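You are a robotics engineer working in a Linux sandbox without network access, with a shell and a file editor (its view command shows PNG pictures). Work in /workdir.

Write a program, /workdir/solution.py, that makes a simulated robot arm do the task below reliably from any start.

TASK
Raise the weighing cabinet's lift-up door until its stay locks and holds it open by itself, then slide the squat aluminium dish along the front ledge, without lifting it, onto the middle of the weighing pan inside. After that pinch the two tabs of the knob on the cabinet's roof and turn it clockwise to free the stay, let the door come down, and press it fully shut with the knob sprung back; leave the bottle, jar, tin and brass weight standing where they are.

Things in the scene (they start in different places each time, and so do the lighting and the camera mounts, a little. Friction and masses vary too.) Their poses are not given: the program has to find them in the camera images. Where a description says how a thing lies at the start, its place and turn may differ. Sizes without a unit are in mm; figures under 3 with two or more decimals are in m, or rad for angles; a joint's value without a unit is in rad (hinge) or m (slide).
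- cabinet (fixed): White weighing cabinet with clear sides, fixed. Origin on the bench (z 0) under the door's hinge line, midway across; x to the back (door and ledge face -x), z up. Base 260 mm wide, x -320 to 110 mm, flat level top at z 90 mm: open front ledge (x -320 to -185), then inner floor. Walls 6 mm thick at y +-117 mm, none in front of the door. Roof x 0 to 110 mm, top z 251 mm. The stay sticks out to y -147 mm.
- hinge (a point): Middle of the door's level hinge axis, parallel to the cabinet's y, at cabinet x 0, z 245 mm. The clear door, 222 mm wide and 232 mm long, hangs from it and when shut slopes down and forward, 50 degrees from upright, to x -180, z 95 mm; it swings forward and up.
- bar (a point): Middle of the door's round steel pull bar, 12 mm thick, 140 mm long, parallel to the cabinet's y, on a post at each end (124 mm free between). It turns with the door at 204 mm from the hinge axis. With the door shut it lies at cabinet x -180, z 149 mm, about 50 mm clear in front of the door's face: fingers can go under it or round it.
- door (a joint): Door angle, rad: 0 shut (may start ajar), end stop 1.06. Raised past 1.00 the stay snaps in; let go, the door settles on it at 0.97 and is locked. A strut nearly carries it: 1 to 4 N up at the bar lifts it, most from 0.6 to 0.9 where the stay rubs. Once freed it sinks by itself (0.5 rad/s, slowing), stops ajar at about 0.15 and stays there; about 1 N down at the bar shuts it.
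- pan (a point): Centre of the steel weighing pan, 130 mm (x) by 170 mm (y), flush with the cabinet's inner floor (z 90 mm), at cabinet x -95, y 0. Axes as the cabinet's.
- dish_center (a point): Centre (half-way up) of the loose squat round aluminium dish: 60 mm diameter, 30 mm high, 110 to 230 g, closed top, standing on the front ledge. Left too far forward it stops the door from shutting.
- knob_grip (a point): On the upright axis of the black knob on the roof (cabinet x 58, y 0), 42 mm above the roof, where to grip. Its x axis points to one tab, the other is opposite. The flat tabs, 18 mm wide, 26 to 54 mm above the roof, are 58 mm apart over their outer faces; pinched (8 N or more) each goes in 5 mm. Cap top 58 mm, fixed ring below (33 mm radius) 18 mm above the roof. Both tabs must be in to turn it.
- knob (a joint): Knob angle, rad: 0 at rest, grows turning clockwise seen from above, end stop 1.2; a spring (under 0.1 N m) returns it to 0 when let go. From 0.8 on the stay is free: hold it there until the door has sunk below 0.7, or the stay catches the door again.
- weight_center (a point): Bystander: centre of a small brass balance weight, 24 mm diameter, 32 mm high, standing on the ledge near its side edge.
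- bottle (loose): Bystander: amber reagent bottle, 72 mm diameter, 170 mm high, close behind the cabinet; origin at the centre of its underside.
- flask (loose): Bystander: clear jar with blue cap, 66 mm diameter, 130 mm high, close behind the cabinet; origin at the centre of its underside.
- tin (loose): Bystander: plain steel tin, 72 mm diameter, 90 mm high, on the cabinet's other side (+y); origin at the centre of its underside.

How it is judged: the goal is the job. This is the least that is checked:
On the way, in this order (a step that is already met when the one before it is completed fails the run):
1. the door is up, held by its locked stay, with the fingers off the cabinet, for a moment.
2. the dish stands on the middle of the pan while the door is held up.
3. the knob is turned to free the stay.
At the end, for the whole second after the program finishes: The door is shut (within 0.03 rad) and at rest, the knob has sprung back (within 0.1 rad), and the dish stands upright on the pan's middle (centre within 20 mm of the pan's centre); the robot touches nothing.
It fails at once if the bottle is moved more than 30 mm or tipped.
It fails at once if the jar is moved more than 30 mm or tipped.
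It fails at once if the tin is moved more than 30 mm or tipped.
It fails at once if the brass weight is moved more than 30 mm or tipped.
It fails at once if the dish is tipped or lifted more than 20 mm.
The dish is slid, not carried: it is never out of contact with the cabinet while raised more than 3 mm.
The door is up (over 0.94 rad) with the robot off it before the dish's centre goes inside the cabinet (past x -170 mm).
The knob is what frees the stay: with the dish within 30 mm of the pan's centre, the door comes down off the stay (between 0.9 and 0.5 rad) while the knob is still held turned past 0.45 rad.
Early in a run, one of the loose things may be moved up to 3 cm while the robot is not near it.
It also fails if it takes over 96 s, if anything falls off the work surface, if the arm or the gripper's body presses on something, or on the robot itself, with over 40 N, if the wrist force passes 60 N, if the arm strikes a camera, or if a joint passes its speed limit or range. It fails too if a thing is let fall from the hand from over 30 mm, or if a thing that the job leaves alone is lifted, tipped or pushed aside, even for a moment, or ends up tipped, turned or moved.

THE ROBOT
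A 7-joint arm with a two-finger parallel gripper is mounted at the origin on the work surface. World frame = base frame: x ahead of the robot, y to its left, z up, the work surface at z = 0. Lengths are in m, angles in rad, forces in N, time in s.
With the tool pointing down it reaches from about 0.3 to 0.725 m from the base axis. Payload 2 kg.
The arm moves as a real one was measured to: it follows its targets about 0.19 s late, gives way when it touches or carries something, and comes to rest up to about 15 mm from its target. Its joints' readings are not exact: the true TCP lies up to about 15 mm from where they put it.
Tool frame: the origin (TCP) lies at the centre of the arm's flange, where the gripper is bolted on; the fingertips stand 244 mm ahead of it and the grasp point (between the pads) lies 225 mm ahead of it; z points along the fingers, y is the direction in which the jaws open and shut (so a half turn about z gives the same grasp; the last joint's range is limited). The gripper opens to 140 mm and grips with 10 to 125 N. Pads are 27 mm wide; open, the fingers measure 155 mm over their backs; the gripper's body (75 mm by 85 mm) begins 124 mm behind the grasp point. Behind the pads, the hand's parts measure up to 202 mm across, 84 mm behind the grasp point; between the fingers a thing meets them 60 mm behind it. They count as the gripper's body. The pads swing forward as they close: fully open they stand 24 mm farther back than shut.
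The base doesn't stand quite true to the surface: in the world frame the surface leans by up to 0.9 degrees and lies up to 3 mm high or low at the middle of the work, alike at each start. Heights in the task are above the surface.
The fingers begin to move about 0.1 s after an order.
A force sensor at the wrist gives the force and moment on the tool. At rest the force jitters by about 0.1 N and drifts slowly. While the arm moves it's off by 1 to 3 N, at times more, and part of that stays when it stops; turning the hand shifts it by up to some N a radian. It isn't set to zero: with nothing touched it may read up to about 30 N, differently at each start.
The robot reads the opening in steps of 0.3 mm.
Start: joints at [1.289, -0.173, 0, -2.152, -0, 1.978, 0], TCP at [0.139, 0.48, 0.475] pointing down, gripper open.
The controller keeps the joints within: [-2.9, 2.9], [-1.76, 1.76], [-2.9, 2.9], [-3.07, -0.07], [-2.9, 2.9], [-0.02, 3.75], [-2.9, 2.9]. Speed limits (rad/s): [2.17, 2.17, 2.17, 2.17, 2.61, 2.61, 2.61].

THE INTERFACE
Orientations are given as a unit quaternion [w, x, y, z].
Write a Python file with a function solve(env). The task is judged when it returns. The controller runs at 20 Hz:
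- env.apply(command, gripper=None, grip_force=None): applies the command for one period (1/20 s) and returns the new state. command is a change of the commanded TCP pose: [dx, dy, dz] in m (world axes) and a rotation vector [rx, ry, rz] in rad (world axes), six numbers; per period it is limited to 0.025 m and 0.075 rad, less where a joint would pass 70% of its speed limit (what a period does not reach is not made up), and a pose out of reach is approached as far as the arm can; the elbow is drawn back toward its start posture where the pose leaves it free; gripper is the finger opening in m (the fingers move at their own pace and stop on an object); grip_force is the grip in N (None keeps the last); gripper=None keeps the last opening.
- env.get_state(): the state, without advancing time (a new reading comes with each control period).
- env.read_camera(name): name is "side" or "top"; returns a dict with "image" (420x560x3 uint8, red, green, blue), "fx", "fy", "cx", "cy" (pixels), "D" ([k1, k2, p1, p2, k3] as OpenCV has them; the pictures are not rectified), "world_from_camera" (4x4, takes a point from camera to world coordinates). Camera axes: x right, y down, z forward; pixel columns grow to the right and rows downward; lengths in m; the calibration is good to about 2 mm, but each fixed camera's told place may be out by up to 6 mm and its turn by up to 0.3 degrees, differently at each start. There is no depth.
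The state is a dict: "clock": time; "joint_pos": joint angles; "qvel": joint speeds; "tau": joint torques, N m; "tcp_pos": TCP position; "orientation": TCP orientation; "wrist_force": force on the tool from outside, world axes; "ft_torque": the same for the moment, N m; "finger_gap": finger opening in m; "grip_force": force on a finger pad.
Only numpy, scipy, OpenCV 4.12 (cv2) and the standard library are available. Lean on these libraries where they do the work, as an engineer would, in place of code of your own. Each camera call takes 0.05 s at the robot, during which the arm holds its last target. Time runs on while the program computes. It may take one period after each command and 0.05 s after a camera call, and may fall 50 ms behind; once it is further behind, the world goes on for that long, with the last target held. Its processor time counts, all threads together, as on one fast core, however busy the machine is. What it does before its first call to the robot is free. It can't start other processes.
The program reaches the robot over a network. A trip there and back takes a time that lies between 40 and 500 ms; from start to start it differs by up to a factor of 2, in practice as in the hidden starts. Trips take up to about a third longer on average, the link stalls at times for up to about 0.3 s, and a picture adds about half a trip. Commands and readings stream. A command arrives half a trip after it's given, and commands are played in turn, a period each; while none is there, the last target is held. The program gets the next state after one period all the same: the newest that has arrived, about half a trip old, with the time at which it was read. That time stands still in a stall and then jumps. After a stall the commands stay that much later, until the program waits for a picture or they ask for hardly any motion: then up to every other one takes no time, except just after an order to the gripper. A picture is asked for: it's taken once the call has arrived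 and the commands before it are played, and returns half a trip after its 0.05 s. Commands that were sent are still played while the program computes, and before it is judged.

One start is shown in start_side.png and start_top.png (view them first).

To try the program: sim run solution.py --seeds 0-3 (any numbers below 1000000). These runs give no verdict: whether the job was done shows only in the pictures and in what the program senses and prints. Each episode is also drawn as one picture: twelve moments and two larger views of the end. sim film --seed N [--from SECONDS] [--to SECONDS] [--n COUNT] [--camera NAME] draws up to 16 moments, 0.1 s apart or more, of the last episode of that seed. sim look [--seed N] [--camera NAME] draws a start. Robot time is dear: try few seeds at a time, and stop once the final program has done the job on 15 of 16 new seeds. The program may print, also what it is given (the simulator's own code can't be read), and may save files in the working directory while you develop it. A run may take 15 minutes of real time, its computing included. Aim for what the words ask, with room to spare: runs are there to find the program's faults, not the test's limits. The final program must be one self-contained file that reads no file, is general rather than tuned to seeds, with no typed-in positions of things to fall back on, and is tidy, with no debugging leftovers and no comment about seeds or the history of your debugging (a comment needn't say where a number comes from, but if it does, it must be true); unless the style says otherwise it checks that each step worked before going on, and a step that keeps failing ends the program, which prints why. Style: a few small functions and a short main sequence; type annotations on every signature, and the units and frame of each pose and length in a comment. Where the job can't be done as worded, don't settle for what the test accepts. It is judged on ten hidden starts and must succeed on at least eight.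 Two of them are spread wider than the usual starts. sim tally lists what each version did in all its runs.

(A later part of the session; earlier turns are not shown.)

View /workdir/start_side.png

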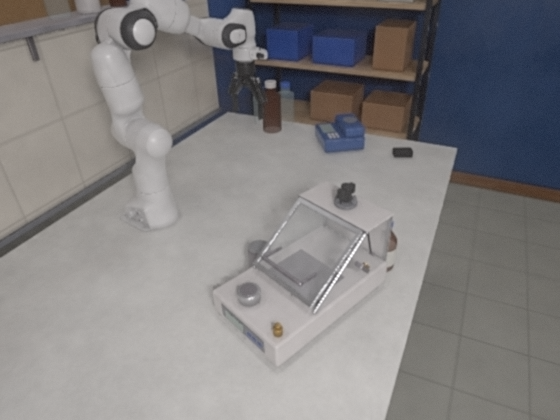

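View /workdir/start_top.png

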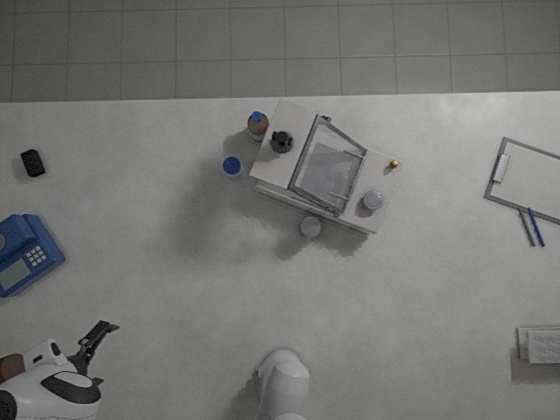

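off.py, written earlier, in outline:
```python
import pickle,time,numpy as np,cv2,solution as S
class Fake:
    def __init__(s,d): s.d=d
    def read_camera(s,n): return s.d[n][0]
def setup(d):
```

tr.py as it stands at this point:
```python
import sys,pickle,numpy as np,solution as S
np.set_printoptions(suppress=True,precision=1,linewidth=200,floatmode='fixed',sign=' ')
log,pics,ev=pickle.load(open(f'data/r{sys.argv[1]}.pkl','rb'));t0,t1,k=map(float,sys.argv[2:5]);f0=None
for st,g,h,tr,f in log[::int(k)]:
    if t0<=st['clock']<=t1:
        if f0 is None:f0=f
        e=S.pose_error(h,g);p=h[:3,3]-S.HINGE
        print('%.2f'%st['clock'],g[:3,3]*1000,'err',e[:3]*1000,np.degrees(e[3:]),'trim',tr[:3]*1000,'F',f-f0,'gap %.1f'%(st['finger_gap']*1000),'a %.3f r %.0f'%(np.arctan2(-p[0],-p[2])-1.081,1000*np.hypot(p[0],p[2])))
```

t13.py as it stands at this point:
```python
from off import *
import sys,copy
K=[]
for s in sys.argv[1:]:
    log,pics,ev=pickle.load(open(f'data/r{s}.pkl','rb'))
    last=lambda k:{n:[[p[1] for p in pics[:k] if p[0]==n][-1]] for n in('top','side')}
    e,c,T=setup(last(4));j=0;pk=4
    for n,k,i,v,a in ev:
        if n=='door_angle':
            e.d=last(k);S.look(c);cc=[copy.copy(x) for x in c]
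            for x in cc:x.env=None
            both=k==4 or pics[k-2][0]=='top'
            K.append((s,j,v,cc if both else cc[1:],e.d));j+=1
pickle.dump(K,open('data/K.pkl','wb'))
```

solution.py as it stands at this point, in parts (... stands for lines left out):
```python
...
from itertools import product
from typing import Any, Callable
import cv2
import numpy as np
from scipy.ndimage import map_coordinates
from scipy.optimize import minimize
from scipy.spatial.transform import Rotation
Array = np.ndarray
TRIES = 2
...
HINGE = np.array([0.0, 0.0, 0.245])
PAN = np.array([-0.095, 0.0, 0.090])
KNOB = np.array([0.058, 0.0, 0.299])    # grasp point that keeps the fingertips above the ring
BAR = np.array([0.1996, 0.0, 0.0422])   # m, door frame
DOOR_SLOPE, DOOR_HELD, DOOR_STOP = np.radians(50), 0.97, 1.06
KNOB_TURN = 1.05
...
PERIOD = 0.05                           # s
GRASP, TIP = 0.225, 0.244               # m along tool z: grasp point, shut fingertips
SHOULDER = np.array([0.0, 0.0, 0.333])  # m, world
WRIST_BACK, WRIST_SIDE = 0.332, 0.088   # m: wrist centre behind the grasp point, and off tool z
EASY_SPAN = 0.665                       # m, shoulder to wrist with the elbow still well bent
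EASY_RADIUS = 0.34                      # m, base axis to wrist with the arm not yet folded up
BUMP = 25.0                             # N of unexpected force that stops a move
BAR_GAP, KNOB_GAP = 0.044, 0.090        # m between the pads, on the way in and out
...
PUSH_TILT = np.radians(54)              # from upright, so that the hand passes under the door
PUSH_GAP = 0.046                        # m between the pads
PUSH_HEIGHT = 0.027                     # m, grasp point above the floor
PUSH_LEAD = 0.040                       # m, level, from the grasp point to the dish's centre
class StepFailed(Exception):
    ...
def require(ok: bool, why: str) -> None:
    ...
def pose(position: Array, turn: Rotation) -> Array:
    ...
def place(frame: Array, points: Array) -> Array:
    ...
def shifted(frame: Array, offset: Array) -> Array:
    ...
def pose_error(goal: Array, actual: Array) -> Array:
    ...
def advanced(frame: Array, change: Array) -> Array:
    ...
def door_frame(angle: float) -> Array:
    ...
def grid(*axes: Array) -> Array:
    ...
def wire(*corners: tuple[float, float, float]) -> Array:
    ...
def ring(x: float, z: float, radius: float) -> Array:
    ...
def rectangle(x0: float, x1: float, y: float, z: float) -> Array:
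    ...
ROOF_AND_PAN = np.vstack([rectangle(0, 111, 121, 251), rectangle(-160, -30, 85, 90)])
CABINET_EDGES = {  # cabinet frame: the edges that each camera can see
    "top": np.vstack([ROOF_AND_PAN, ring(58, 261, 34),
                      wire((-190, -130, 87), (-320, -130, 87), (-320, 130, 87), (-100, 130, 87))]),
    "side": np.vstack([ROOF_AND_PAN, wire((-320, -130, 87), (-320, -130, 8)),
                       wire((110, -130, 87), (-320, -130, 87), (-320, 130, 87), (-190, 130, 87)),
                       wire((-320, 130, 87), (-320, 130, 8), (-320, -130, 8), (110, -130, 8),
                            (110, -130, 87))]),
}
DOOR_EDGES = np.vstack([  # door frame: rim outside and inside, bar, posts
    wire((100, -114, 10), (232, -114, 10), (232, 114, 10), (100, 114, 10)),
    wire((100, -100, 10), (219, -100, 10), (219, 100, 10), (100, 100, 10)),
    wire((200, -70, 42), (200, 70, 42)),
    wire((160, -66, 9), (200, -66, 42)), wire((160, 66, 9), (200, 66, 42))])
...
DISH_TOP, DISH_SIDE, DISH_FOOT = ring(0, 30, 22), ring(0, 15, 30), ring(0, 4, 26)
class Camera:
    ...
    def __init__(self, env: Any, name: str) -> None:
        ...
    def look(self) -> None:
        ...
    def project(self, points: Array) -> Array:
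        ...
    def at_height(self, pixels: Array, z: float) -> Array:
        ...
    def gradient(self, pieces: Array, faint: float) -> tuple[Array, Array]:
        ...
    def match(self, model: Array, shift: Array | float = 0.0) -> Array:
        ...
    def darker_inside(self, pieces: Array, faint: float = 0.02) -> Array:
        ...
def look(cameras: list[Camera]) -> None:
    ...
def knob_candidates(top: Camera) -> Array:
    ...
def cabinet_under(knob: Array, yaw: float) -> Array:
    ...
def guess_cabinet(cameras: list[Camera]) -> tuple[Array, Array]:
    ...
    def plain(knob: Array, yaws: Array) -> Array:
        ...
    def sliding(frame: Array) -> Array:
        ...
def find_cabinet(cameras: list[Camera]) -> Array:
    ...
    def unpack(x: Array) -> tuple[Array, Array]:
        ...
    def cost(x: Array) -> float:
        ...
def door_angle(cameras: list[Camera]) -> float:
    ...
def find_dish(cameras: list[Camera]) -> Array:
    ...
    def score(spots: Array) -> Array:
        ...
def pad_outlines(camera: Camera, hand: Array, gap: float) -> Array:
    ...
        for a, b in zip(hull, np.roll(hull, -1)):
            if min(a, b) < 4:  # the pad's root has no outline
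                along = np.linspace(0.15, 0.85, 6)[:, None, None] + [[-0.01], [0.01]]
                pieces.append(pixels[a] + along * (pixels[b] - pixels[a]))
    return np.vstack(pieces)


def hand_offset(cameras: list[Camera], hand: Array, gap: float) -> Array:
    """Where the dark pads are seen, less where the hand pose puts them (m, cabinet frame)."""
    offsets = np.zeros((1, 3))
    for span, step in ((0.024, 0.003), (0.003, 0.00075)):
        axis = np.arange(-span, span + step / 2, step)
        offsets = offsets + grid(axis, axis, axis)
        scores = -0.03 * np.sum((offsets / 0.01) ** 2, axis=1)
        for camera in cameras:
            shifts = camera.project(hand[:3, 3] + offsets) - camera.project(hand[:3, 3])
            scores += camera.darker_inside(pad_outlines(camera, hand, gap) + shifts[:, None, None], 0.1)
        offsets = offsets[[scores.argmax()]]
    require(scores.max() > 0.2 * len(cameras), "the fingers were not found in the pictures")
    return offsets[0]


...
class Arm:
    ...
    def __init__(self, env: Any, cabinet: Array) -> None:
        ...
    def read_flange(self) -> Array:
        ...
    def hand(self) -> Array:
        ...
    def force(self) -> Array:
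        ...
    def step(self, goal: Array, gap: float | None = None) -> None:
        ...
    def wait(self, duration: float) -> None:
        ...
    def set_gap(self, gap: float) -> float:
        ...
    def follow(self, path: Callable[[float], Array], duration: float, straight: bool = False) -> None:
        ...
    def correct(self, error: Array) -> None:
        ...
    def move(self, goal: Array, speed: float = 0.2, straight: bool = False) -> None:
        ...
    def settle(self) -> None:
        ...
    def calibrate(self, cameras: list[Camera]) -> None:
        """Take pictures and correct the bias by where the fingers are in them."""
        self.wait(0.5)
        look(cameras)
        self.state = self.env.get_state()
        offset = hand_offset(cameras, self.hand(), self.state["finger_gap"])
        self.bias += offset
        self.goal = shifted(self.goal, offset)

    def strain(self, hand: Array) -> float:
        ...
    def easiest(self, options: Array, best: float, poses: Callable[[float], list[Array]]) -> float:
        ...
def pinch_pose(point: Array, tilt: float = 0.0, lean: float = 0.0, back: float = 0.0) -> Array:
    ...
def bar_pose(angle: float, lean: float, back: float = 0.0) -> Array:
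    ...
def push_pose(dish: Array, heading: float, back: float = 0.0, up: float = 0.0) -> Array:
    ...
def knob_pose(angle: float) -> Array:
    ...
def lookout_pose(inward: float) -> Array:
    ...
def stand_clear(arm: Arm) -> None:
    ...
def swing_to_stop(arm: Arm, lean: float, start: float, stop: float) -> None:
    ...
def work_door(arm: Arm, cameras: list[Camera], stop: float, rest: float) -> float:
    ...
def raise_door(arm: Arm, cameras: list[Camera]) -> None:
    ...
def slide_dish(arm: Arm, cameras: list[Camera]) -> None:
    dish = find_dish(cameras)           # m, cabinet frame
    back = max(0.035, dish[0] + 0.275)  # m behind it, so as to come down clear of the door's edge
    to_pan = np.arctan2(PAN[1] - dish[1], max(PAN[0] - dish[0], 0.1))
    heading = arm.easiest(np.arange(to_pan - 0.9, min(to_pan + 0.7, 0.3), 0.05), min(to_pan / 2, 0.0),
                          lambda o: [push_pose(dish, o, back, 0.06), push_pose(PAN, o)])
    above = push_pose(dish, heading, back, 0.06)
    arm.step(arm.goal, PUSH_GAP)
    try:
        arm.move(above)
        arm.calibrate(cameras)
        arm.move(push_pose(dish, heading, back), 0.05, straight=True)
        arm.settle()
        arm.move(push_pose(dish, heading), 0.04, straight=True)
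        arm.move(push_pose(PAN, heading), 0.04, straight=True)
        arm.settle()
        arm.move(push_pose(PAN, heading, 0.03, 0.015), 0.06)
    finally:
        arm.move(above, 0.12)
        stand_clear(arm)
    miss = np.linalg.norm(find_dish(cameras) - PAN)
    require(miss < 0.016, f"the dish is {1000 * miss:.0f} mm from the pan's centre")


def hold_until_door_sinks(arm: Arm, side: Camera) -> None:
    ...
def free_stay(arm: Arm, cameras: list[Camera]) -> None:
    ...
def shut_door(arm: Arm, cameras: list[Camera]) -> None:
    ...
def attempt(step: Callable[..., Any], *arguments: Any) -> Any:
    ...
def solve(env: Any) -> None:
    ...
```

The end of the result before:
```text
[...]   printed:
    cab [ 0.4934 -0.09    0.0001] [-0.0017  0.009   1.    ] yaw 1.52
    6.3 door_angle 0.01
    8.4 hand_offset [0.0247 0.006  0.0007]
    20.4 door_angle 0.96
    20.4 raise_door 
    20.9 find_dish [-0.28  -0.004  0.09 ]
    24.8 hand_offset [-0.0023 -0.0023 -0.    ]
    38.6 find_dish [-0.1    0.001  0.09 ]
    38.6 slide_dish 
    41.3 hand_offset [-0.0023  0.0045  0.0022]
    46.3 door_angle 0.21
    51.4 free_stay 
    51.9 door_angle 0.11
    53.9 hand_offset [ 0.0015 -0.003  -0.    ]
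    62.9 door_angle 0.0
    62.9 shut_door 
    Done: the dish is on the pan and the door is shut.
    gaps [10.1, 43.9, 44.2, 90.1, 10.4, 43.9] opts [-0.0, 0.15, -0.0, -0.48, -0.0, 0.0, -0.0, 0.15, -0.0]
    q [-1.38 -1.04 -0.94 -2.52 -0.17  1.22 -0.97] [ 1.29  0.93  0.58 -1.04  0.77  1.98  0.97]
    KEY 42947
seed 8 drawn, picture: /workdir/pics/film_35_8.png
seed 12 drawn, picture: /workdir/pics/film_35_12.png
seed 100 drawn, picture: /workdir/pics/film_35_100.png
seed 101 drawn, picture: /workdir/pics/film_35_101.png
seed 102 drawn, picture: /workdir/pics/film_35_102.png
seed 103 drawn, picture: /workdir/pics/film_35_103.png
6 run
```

```bash
cd /workdir; python3 - <<'E'
s=open('solution.py').read()
def rep(a,b):
    global s
    assert a in s,a; s=s.replace(a,b)
rep('((0.024, 0.003), (0.003, 0.00075))','((0.036, 0.004), (0.004, 0.001))')
rep('scores = -0.03 * np.sum((offsets / 0.01) ** 2, axis=1)','scores = -0.02 * np.sum((offsets / 0.01) ** 2, axis=1)  # small offsets are likelier')
rep('''    heading = arm.easiest(np.arange(to_pan - 0.9, min(to_pan + 0.7, 0.3), 0.05), min(to_pan / 2, 0.0),
''','''    headings = np.arange(max(to_pan - 0.9, -0.95), min(to_pan + 0.7, 0.3), 0.05)
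    heading = arm.easiest(headings, min(to_pan / 2, 0.0),
''')
open('solution.py','w').write(s)
E
cat > chk.py <<'E'
from off import *
import sys
M=np.vstack([S.wire((199.6,-70,42.2),(199.6,70,42.2)),S.ring(0,0,1)[:0]]);ims=[]
for s in sys.argv[1:]:
    log,pics,ev=pickle.load(open(f'data/r{s}.pkl','rb'))
    last=lambda k:{n:[[p[1] for p in pics[:k] if p[0]==n][-1]] for n in('top','side')}
    e,c,T=setup(last(4));hs=[]
    for n,k,i,v,a in ev:
        if n=='hand_offset':
            e.d=last(k);S.look(c);cc=c if a[1]<.06 else c[1:];o=S.hand_offset(cc,a[0],a[1])
            hs.append((round(np.linalg.norm(o-v)*1000,1),*[round(float(x.darker_inside(S.pad_outlines(x,S.shifted(a[0],o),a[1]),.1)),2) for x in cc]))
    F=np.array([l[4] for l in log]);H=np.array([l[2][:3,3] for l in log]);G=np.array([l[1][:3,3] for l in log])
    st=[x[2] for x in ev if x[0]=='settle'];gp=[x[2] for x in ev if x[0]=='set_gap']
    push=F[st[1]:st[2]]-F[st[1]-5:st[1]].mean(0);p=H[st[4]:]-S.HINGE
    print(s,'pushF',push.min(0).round(1),push.max(0).round(1),'z',(np.array([H[st[1]:st[2],2].min(),H[st[1]:st[2],2].max()])*1000).round(),'knob',((H[gp[2]]-G[gp[2]])*1000).round(),'shut a %.3f'%(np.arctan2(-p[:,0],-p[:,2]).min()-1.081),np.array([h for x in hs for h in x]).round(2))
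    d=last(len(pics));ims.append(np.hstack([tile(x,d,[S.place(S.door_frame(0),M)[::2],S.ring(-95,120,22)[::2]],[-.1,0,.15],75,3) for x in c]))
ims+=[ims[0]*0]
for j in range(0,len(ims)-1,8):
    q=ims[j:j+8];cv2.imwrite(f'pics/fin{j//8}.png',np.vstack([np.hstack(q[i*2:i*2+2]) for i in range(len(q)//2)]))
E
python3 chk.py 2 5 8 9 100 101 102 103; sim tally
```

View /workdir/pics/fin0.png

View /workdir/pics/film_35_103.png

```text
2 pushF [-1.7 -1.4 -1.1] [0.9 1.1 1.7] z [111. 119.] knob [-6. -0.  3.] shut a -0.022 [0.6  0.65 0.61 1.1  0.78 0.63 0.9  0.72 0.6  0.64 0.64]
5 pushF [-1.4 -1.  -1.8] [0.9 1.2 1.6] z [112. 119.] knob [-2. -1.  1.] shut a -0.043 [1.1  0.59 0.63 0.6  0.74 0.71 0.8  0.63 0.3  0.63 0.62]
8 pushF [-1.8 -1.1 -1.3] [1.3 1.2 1.6] z [111. 119.] knob [-8. -3.  2.] shut a -0.022 [1.1  0.7  0.52 5.2  0.72 0.49 0.9  0.44 0.4  0.64 0.56]
9 pushF [-2.2 -1.1 -2.2] [0.8 1.2 1.6] z [112. 119.] knob [-2. -1.  3.] shut a -0.013 [0.6  0.54 0.54 0.6  0.76 0.63 1.7  0.29 1.1  0.61 0.59]
100 pushF [-1.7 -1.2 -1. ] [0.6 1.  1.4] z [113. 119.] knob [-1. -0.  1.] shut a -0.050 [0.6  0.56 0.64 0.4  0.72 0.53 1.6  0.63 0.6  0.56 0.63]
101 pushF [-7.7 -0.5 -2.2] [1.1 2.7 6.9] z [116. 119.] knob [-2. -0.  2.] shut a -0.007 [0.6  0.68 0.59 0.9  0.77 0.58 1.3  0.32 0.4  0.57 0.58]
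102 pushF [-5.1 -1.8 -1.1] [0.9 2.5 5.5] z [113. 123.] knob [-5.  0.  3.] shut a -0.031 [0.4  0.5  0.57 0.9  0.72 0.54 0.9  0.39 0.6  0.55 0.58]
103 pushF [-1.9 -1.6 -1.5] [0.4 0.9 1.6] z [112. 119.] knob [-4. -1.  2.] shut a -0.053 [0.8  0.7  0.62 0.8  0.66 0.59 0.6  0.69 0.5  0.68 0.6 ]
version 1, grab.py: 2 runs, on seeds 0-1; peak wrist force 0 N, highest fall 0 mm, largest shift of a thing to be left alone 0 mm
version 2, grab.py: 16 runs, on seeds 0-15; peak wrist force 0 N, highest fall 0 mm, largest shift of a thing to be left alone 0 mm
version 3, exp1.py: 2 runs, on seeds 3,5; peak wrist force 18 N, highest fall 0 mm, largest shift of a thing to be left alone 0 mm
version 4, dev.py: 2 runs, on seeds 3,12; peak wrist force 12 N, highest fall 0 mm, largest shift of a thing to be left alone 0 mm
version 5, dev.py: 3 runs, on seeds 1,6,11; peak wrist force 12 N, highest fall 0 mm, largest shift of a thing to be left alone 0 mm
version 6, dev.py: 4 runs, on seeds 2,5,8-9; peak wrist force 12 N, highest fall 0 mm, largest shift of a thing to be left alone 0 mm
version 7, dev.py: 6 runs, on seeds 8,12,100-103; peak wrist force 13 N, highest fall 0 mm, largest shift of a thing to be left alone 0 mm
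The program as it stands hasn't run.
```

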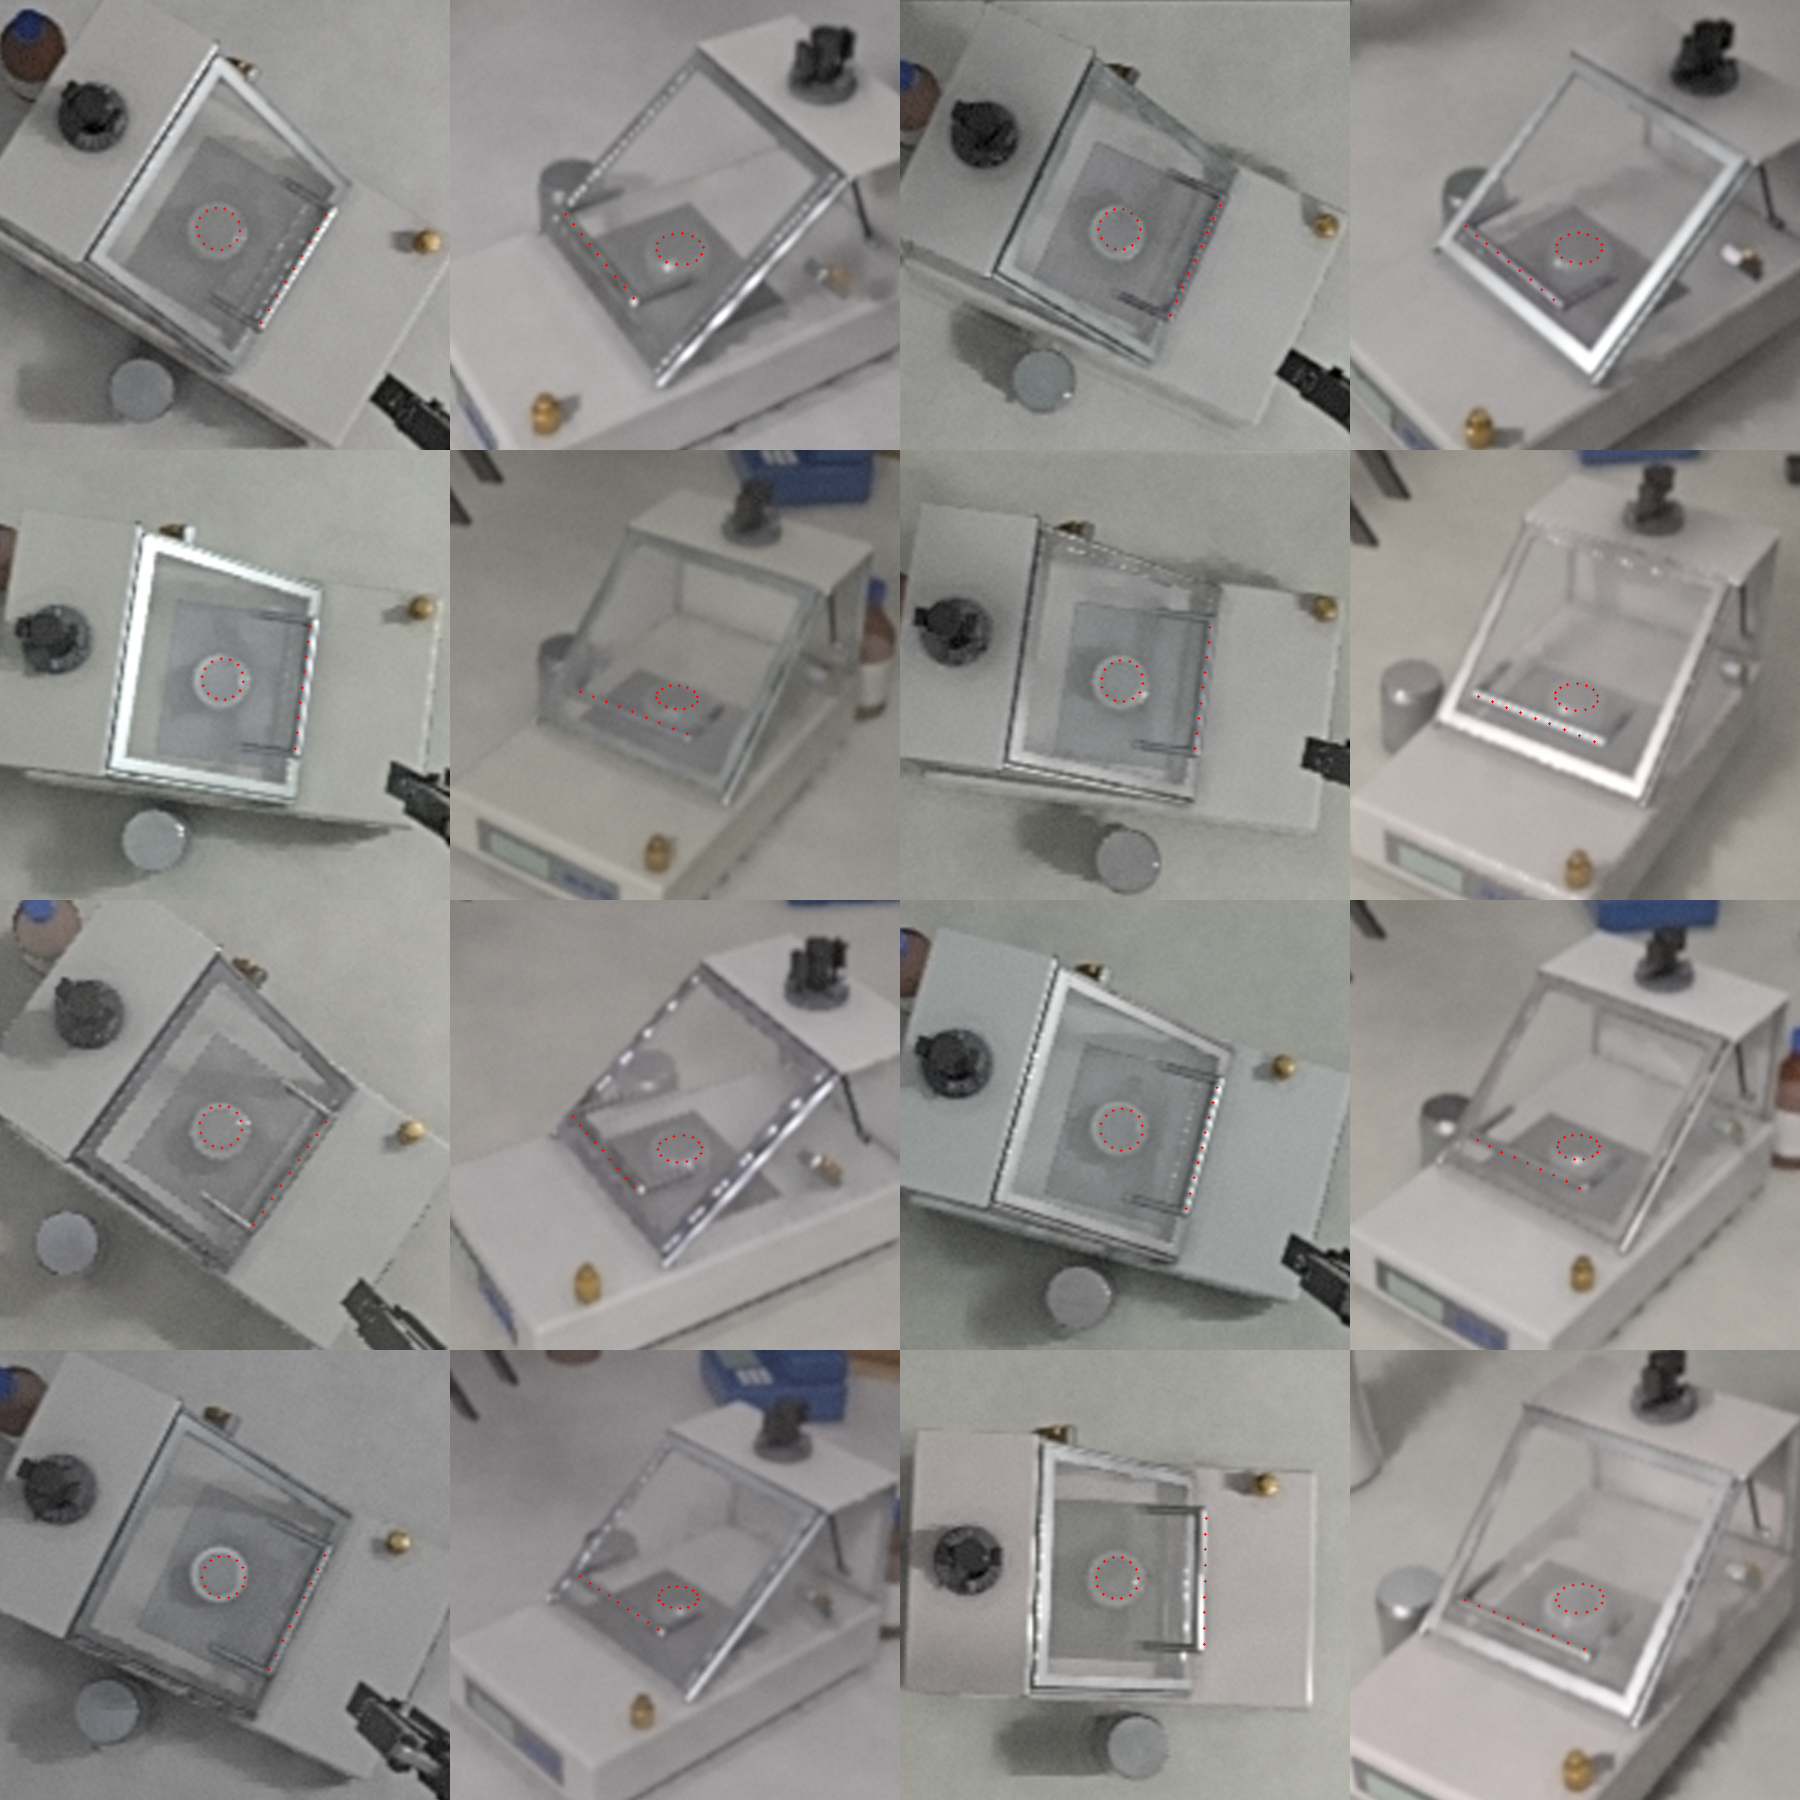

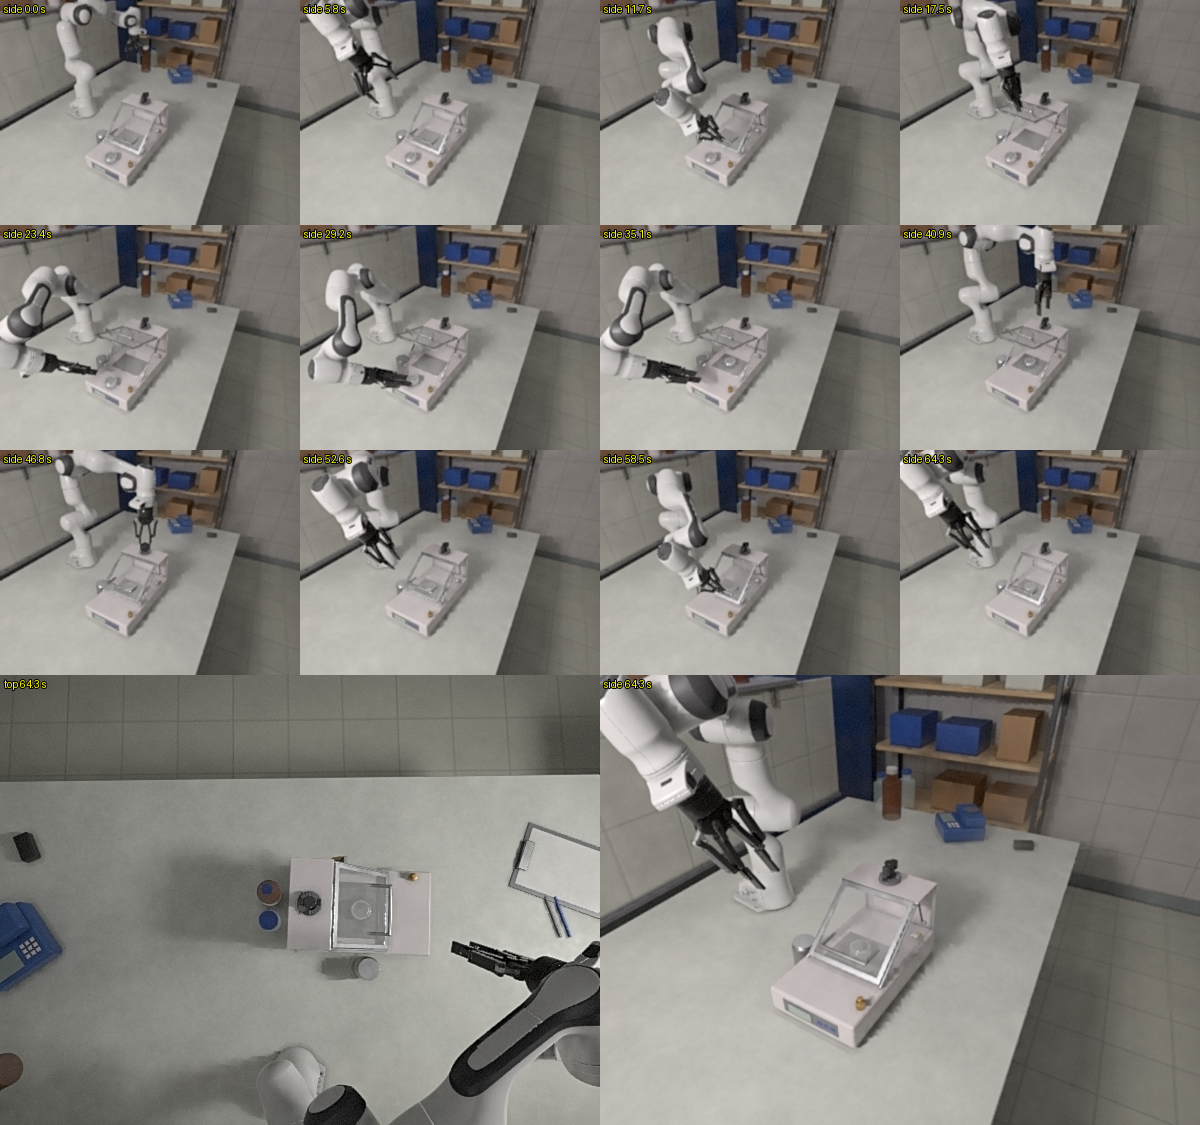

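```bash
cd /workdir; python3 tr.py 101 24 35 6 | cut -c1-128; cat > t16.py <<'E'
from off import *
ims=[]
for s in (101,102,9,8,2,100):
    log,pics,ev=pickle.load(open(f'data/r{s}.pkl','rb'))
    last=lambda k:{n:[[p[1] for p in pics[:k] if p[0]==n][-1]] for n in('top','side')}
    e,c,T=setup(last(4));r=[]
    for n,k,i,v,a in [x for x in ev if x[0]=='hand_offset'][1:3]:
        e.d=last(k);S.look(c);cc=c if a[1]<.06 else c[1:];o=S.hand_offset(cc,a[0],a[1])
        r+=[tile(x,e.d,[S.pad_outlines(x,S.shifted(a[0],o),a[1])],a[0][:3,3],25,6) for x in cc]
    ims.append(np.hstack(r))
cv2.imwrite('pics/z.png',np.vstack([np.hstack(ims[i:i+2]) for i in(0,2,4)]))
E
python3 t16.py
```

View /workdir/pics/z.png

```text
24.03 [-331.7   69.0  169.6] err [ 1.7  0.9  8.0] [-0.4 -0.2  1.0] trim [-3.1 -4.6 -0.7] F [ 0.0  0.0  0.0] gap 46.1 a 0.288 r 3
24.32 [-331.5   70.0  149.6] err [ 1.0 -1.8 22.0] [-0.3 -0.3  0.6] trim [-4.1 -4.8 -0.7] F [-0.1 -0.2  0.8] gap 46.1 a 0.271 r 3
24.62 [-331.2   71.0  128.8] err [-0.1 -3.7 22.4] [ 0.6 -0.4  0.0] trim [-4.3 -3.7 -0.7] F [-0.4  0.1  0.0] gap 46.1 a 0.214 r 3
24.93 [-331.1   71.5  117.3] err [-0.9 -4.0 14.2] [ 0.7 -0.5 -0.0] trim [-4.1 -2.1 -0.6] F [ 0.6 -0.8 -0.4] gap 46.1 a 0.160 r 3
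25.23 [-331.1   71.6  117.0] err [-0.6 -3.6  4.3] [ 0.6 -0.8 -0.1] trim [-4.1 -2.1 -0.6] F [-0.3 -0.1 -0.7] gap 46.1 a 0.133 r 3
25.52 [-331.1   71.6  117.0] err [-0.3 -5.1  5.1] [ 0.3 -1.0 -0.3] trim [-4.0 -0.0 -2.7] F [-0.1 -0.4 -0.5] gap 46.1 a 0.135 r 3
25.83 [-331.1   71.6  117.0] err [-0.6 -4.2  2.2] [ 0.2 -0.7 -0.2] trim [-3.7  2.6 -4.8] F [-0.5 -0.0 -0.3] gap 46.1 a 0.127 r 3
26.13 [-331.1   71.6  117.0] err [-0.2 -2.6 -0.9] [ 0.1 -0.4 -0.1] trim [-3.5  4.3 -4.8] F [-0.4 -0.5  0.9] gap 46.1 a 0.119 r 3
26.43 [-331.1   71.6  117.0] err [-0.3 -2.5 -0.9] [-0.0 -0.4 -0.1] trim [-3.3  5.6 -4.4] F [ 0.0 -0.8  1.0] gap 46.1 a 0.119 r 3
26.73 [-331.1   71.6  117.0] err [-0.2 -2.4 -0.8] [-0.2 -0.3 -0.0] trim [-3.2  6.9 -3.9] F [ 0.2 -1.3  0.6] gap 46.1 a 0.119 r 3
27.03 [-326.7   70.9  117.0] err [-4.6 -0.9 -0.7] [-0.2  0.0  0.0] trim [-3.0  8.0 -3.5] F [-0.2 -1.4  1.2] gap 46.1 a 0.119 r 3
27.32 [-310.9   68.4  117.0] err [-19.7   1.7  -0.5] [-0.4  0.4 -0.1] trim [-2.9  8.7 -3.2] F [-3.7 -0.4  2.0] gap 46.1 a 0.119 
27.62 [-297.7   66.3  117.0] err [-21.7   6.1   0.1] [-0.6  0.8  0.6] trim [-2.9  8.9 -3.2] F [ 1.1 -0.6  0.7] gap 46.1 a 0.109 
27.93 [-295.5   65.8  117.0] err [-10.8   7.4  -0.0] [-0.7  1.1  1.5] trim [-3.3  7.6 -3.2] F [-2.2 -1.3  2.1] gap 46.1 a 0.094 
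28.23 [-290.5   63.9  117.0] err [-15.1   9.2  -0.1] [-0.8  1.2  1.5] trim [-3.9  5.9 -3.2] F [-3.6  0.1  2.6] gap 46.1 a 0.093 
28.53 [-281.8   60.7  117.0] err [-18.6  10.7  -0.1] [-0.8  1.1  1.7] trim [-4.6  4.2 -3.1] F [-2.4  0.2  2.8] gap 46.1 a 0.087 
28.83 [-270.1   56.4  117.0] err [-20.4  10.6  -0.1] [-0.7  1.1  1.8] trim [-5.2  2.5 -3.1] F [-2.3  1.4  1.9] gap 46.1 a 0.074 
29.12 [-256.2   51.2  117.0] err [-29.8  13.5  -0.2] [-0.7  1.1  1.8] trim [-5.6  1.3 -3.0] F [-2.2  0.0  1.8] gap 46.1 a 0.068 
29.43 [-240.6   45.4  117.0] err [-32.7  13.3  -0.3] [-0.7  1.1  1.9] trim [-5.9  0.7 -2.8] F [-2.4  1.1  1.8] gap 46.1 a 0.051 
29.73 [-224.0   39.3  117.0] err [-35.0  12.7  -0.4] [-0.7  1.1  1.9] trim [-5.9  0.5 -2.6] F [-1.5  0.3  1.9] gap 46.1 a 0.029 
30.02 [-207.1   33.0  117.0] err [-34.9  11.8  -0.5] [-0.7  1.1  1.9] trim [-5.8  0.9 -2.3] F [-1.9  0.8  0.7] gap 46.1 a 0.001 
30.32 [-190.5   26.9  117.0] err [-34.5  11.4  -0.6] [-0.7  1.1  1.9] trim [-5.6  1.5 -2.0] F [-2.8  0.4  1.3] gap 46.1 a -0.030
30.63 [-174.9   21.1  117.0] err [-32.7  11.1  -0.7] [-0.7  1.1  1.9] trim [-5.3  2.1 -1.7] F [-1.5 -0.3  0.4] gap 46.1 a -0.065
30.93 [-160.9   15.9  117.0] err [-29.6  11.0  -0.8] [-0.7  1.1  1.9] trim [-5.3  2.3 -1.3] F [-1.5 -0.0  0.3] gap 46.1 a -0.105
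31.23 [-149.3   11.6  117.0] err [-25.0  10.6  -0.7] [-0.7  1.2  1.9] trim [-5.4  1.9 -0.9] F [-0.0 -0.5 -1.0] gap 46.1 a -0.146
31.53 [-140.6    8.4  117.0] err [-20.3  10.2  -0.7] [-0.7  1.3  1.9] trim [-5.8  0.9 -0.5] F [-0.1  0.1 -0.3] gap 46.1 a -0.185
31.82 [-135.5    6.5  117.0] err [-15.9   9.8  -0.8] [-0.6  1.4  1.9] trim [-6.4 -0.7 -0.1] F [-0.6 -0.5  0.1] gap 46.1 a -0.215
32.12 [-134.5    6.2  117.0] err [-10.5   8.7  -0.9] [-0.6  1.4  1.9] trim [-6.8 -1.7  0.2] F [-0.5  0.1  0.0] gap 46.1 a -0.237
32.42 [-134.5    6.2  117.0] err [-7.7  7.6 -0.5] [-0.5  1.5  1.9] trim [-5.4 -3.1  0.3] F [-0.4  0.1 -0.4] gap 46.1 a -0.245 r 
32.73 [-134.5    6.2  117.0] err [-7.1  7.3 -0.3] [-0.5  1.5  1.9] trim [-1.4 -7.1  0.4] F [-0.5 -0.0 -0.9] gap 46.1 a -0.246 r 
33.02 [-134.5    6.2  117.0] err [-4.0  4.5  1.6] [-0.4  1.0  1.2] trim [  1.6 -10.3   0.1] F [-0.2 -0.4 -1.4] gap 46.1 a -0.250
33.33 [-134.5    6.2  117.0] err [ 0.1  1.3  2.0] [-0.2  0.2  0.2] trim [  2.4 -11.6  -1.1] F [-0.2  0.5 -0.5] gap 46.1 a -0.263
33.62 [-134.5    6.2  117.0] err [ 2.4 -0.6  1.3] [ 0.1 -0.3 -0.4] trim [  1.5 -11.7  -1.9] F [-0.0 -0.3 -0.3] gap 46.1 a -0.275
33.93 [-135.2    6.3  117.3] err [ 3.4 -1.6  0.5] [ 0.2 -0.5 -0.6] trim [  0.5 -11.3  -2.3] F [-0.2  0.3  0.0] gap 46.1 a -0.278
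34.23 [-155.3    9.4  127.5] err [22.9 -5.5 -9.7] [ 0.1 -0.4 -0.7] trim [  0.5 -11.3  -2.3] F [ 0.0 -0.1  0.3] gap 46.1 a -0.276
34.52 [-166.2   11.5  132.5] err [ 23.8 -12.1 -14.5] [-0.1 -0.1 -1.5] trim [  0.5 -11.3  -2.3] F [ 1.0  0.1 -0.8] gap 46.1 a -0.
34.83 [-191.8   20.8  139.4] err [ 31.3 -26.5 -16.6] [-0.4 -0.1 -2.5] trim [  0.5 -11.3  -2.3] F [ 0.2 -0.0 -0.1] gap 46.1 a -0.
```

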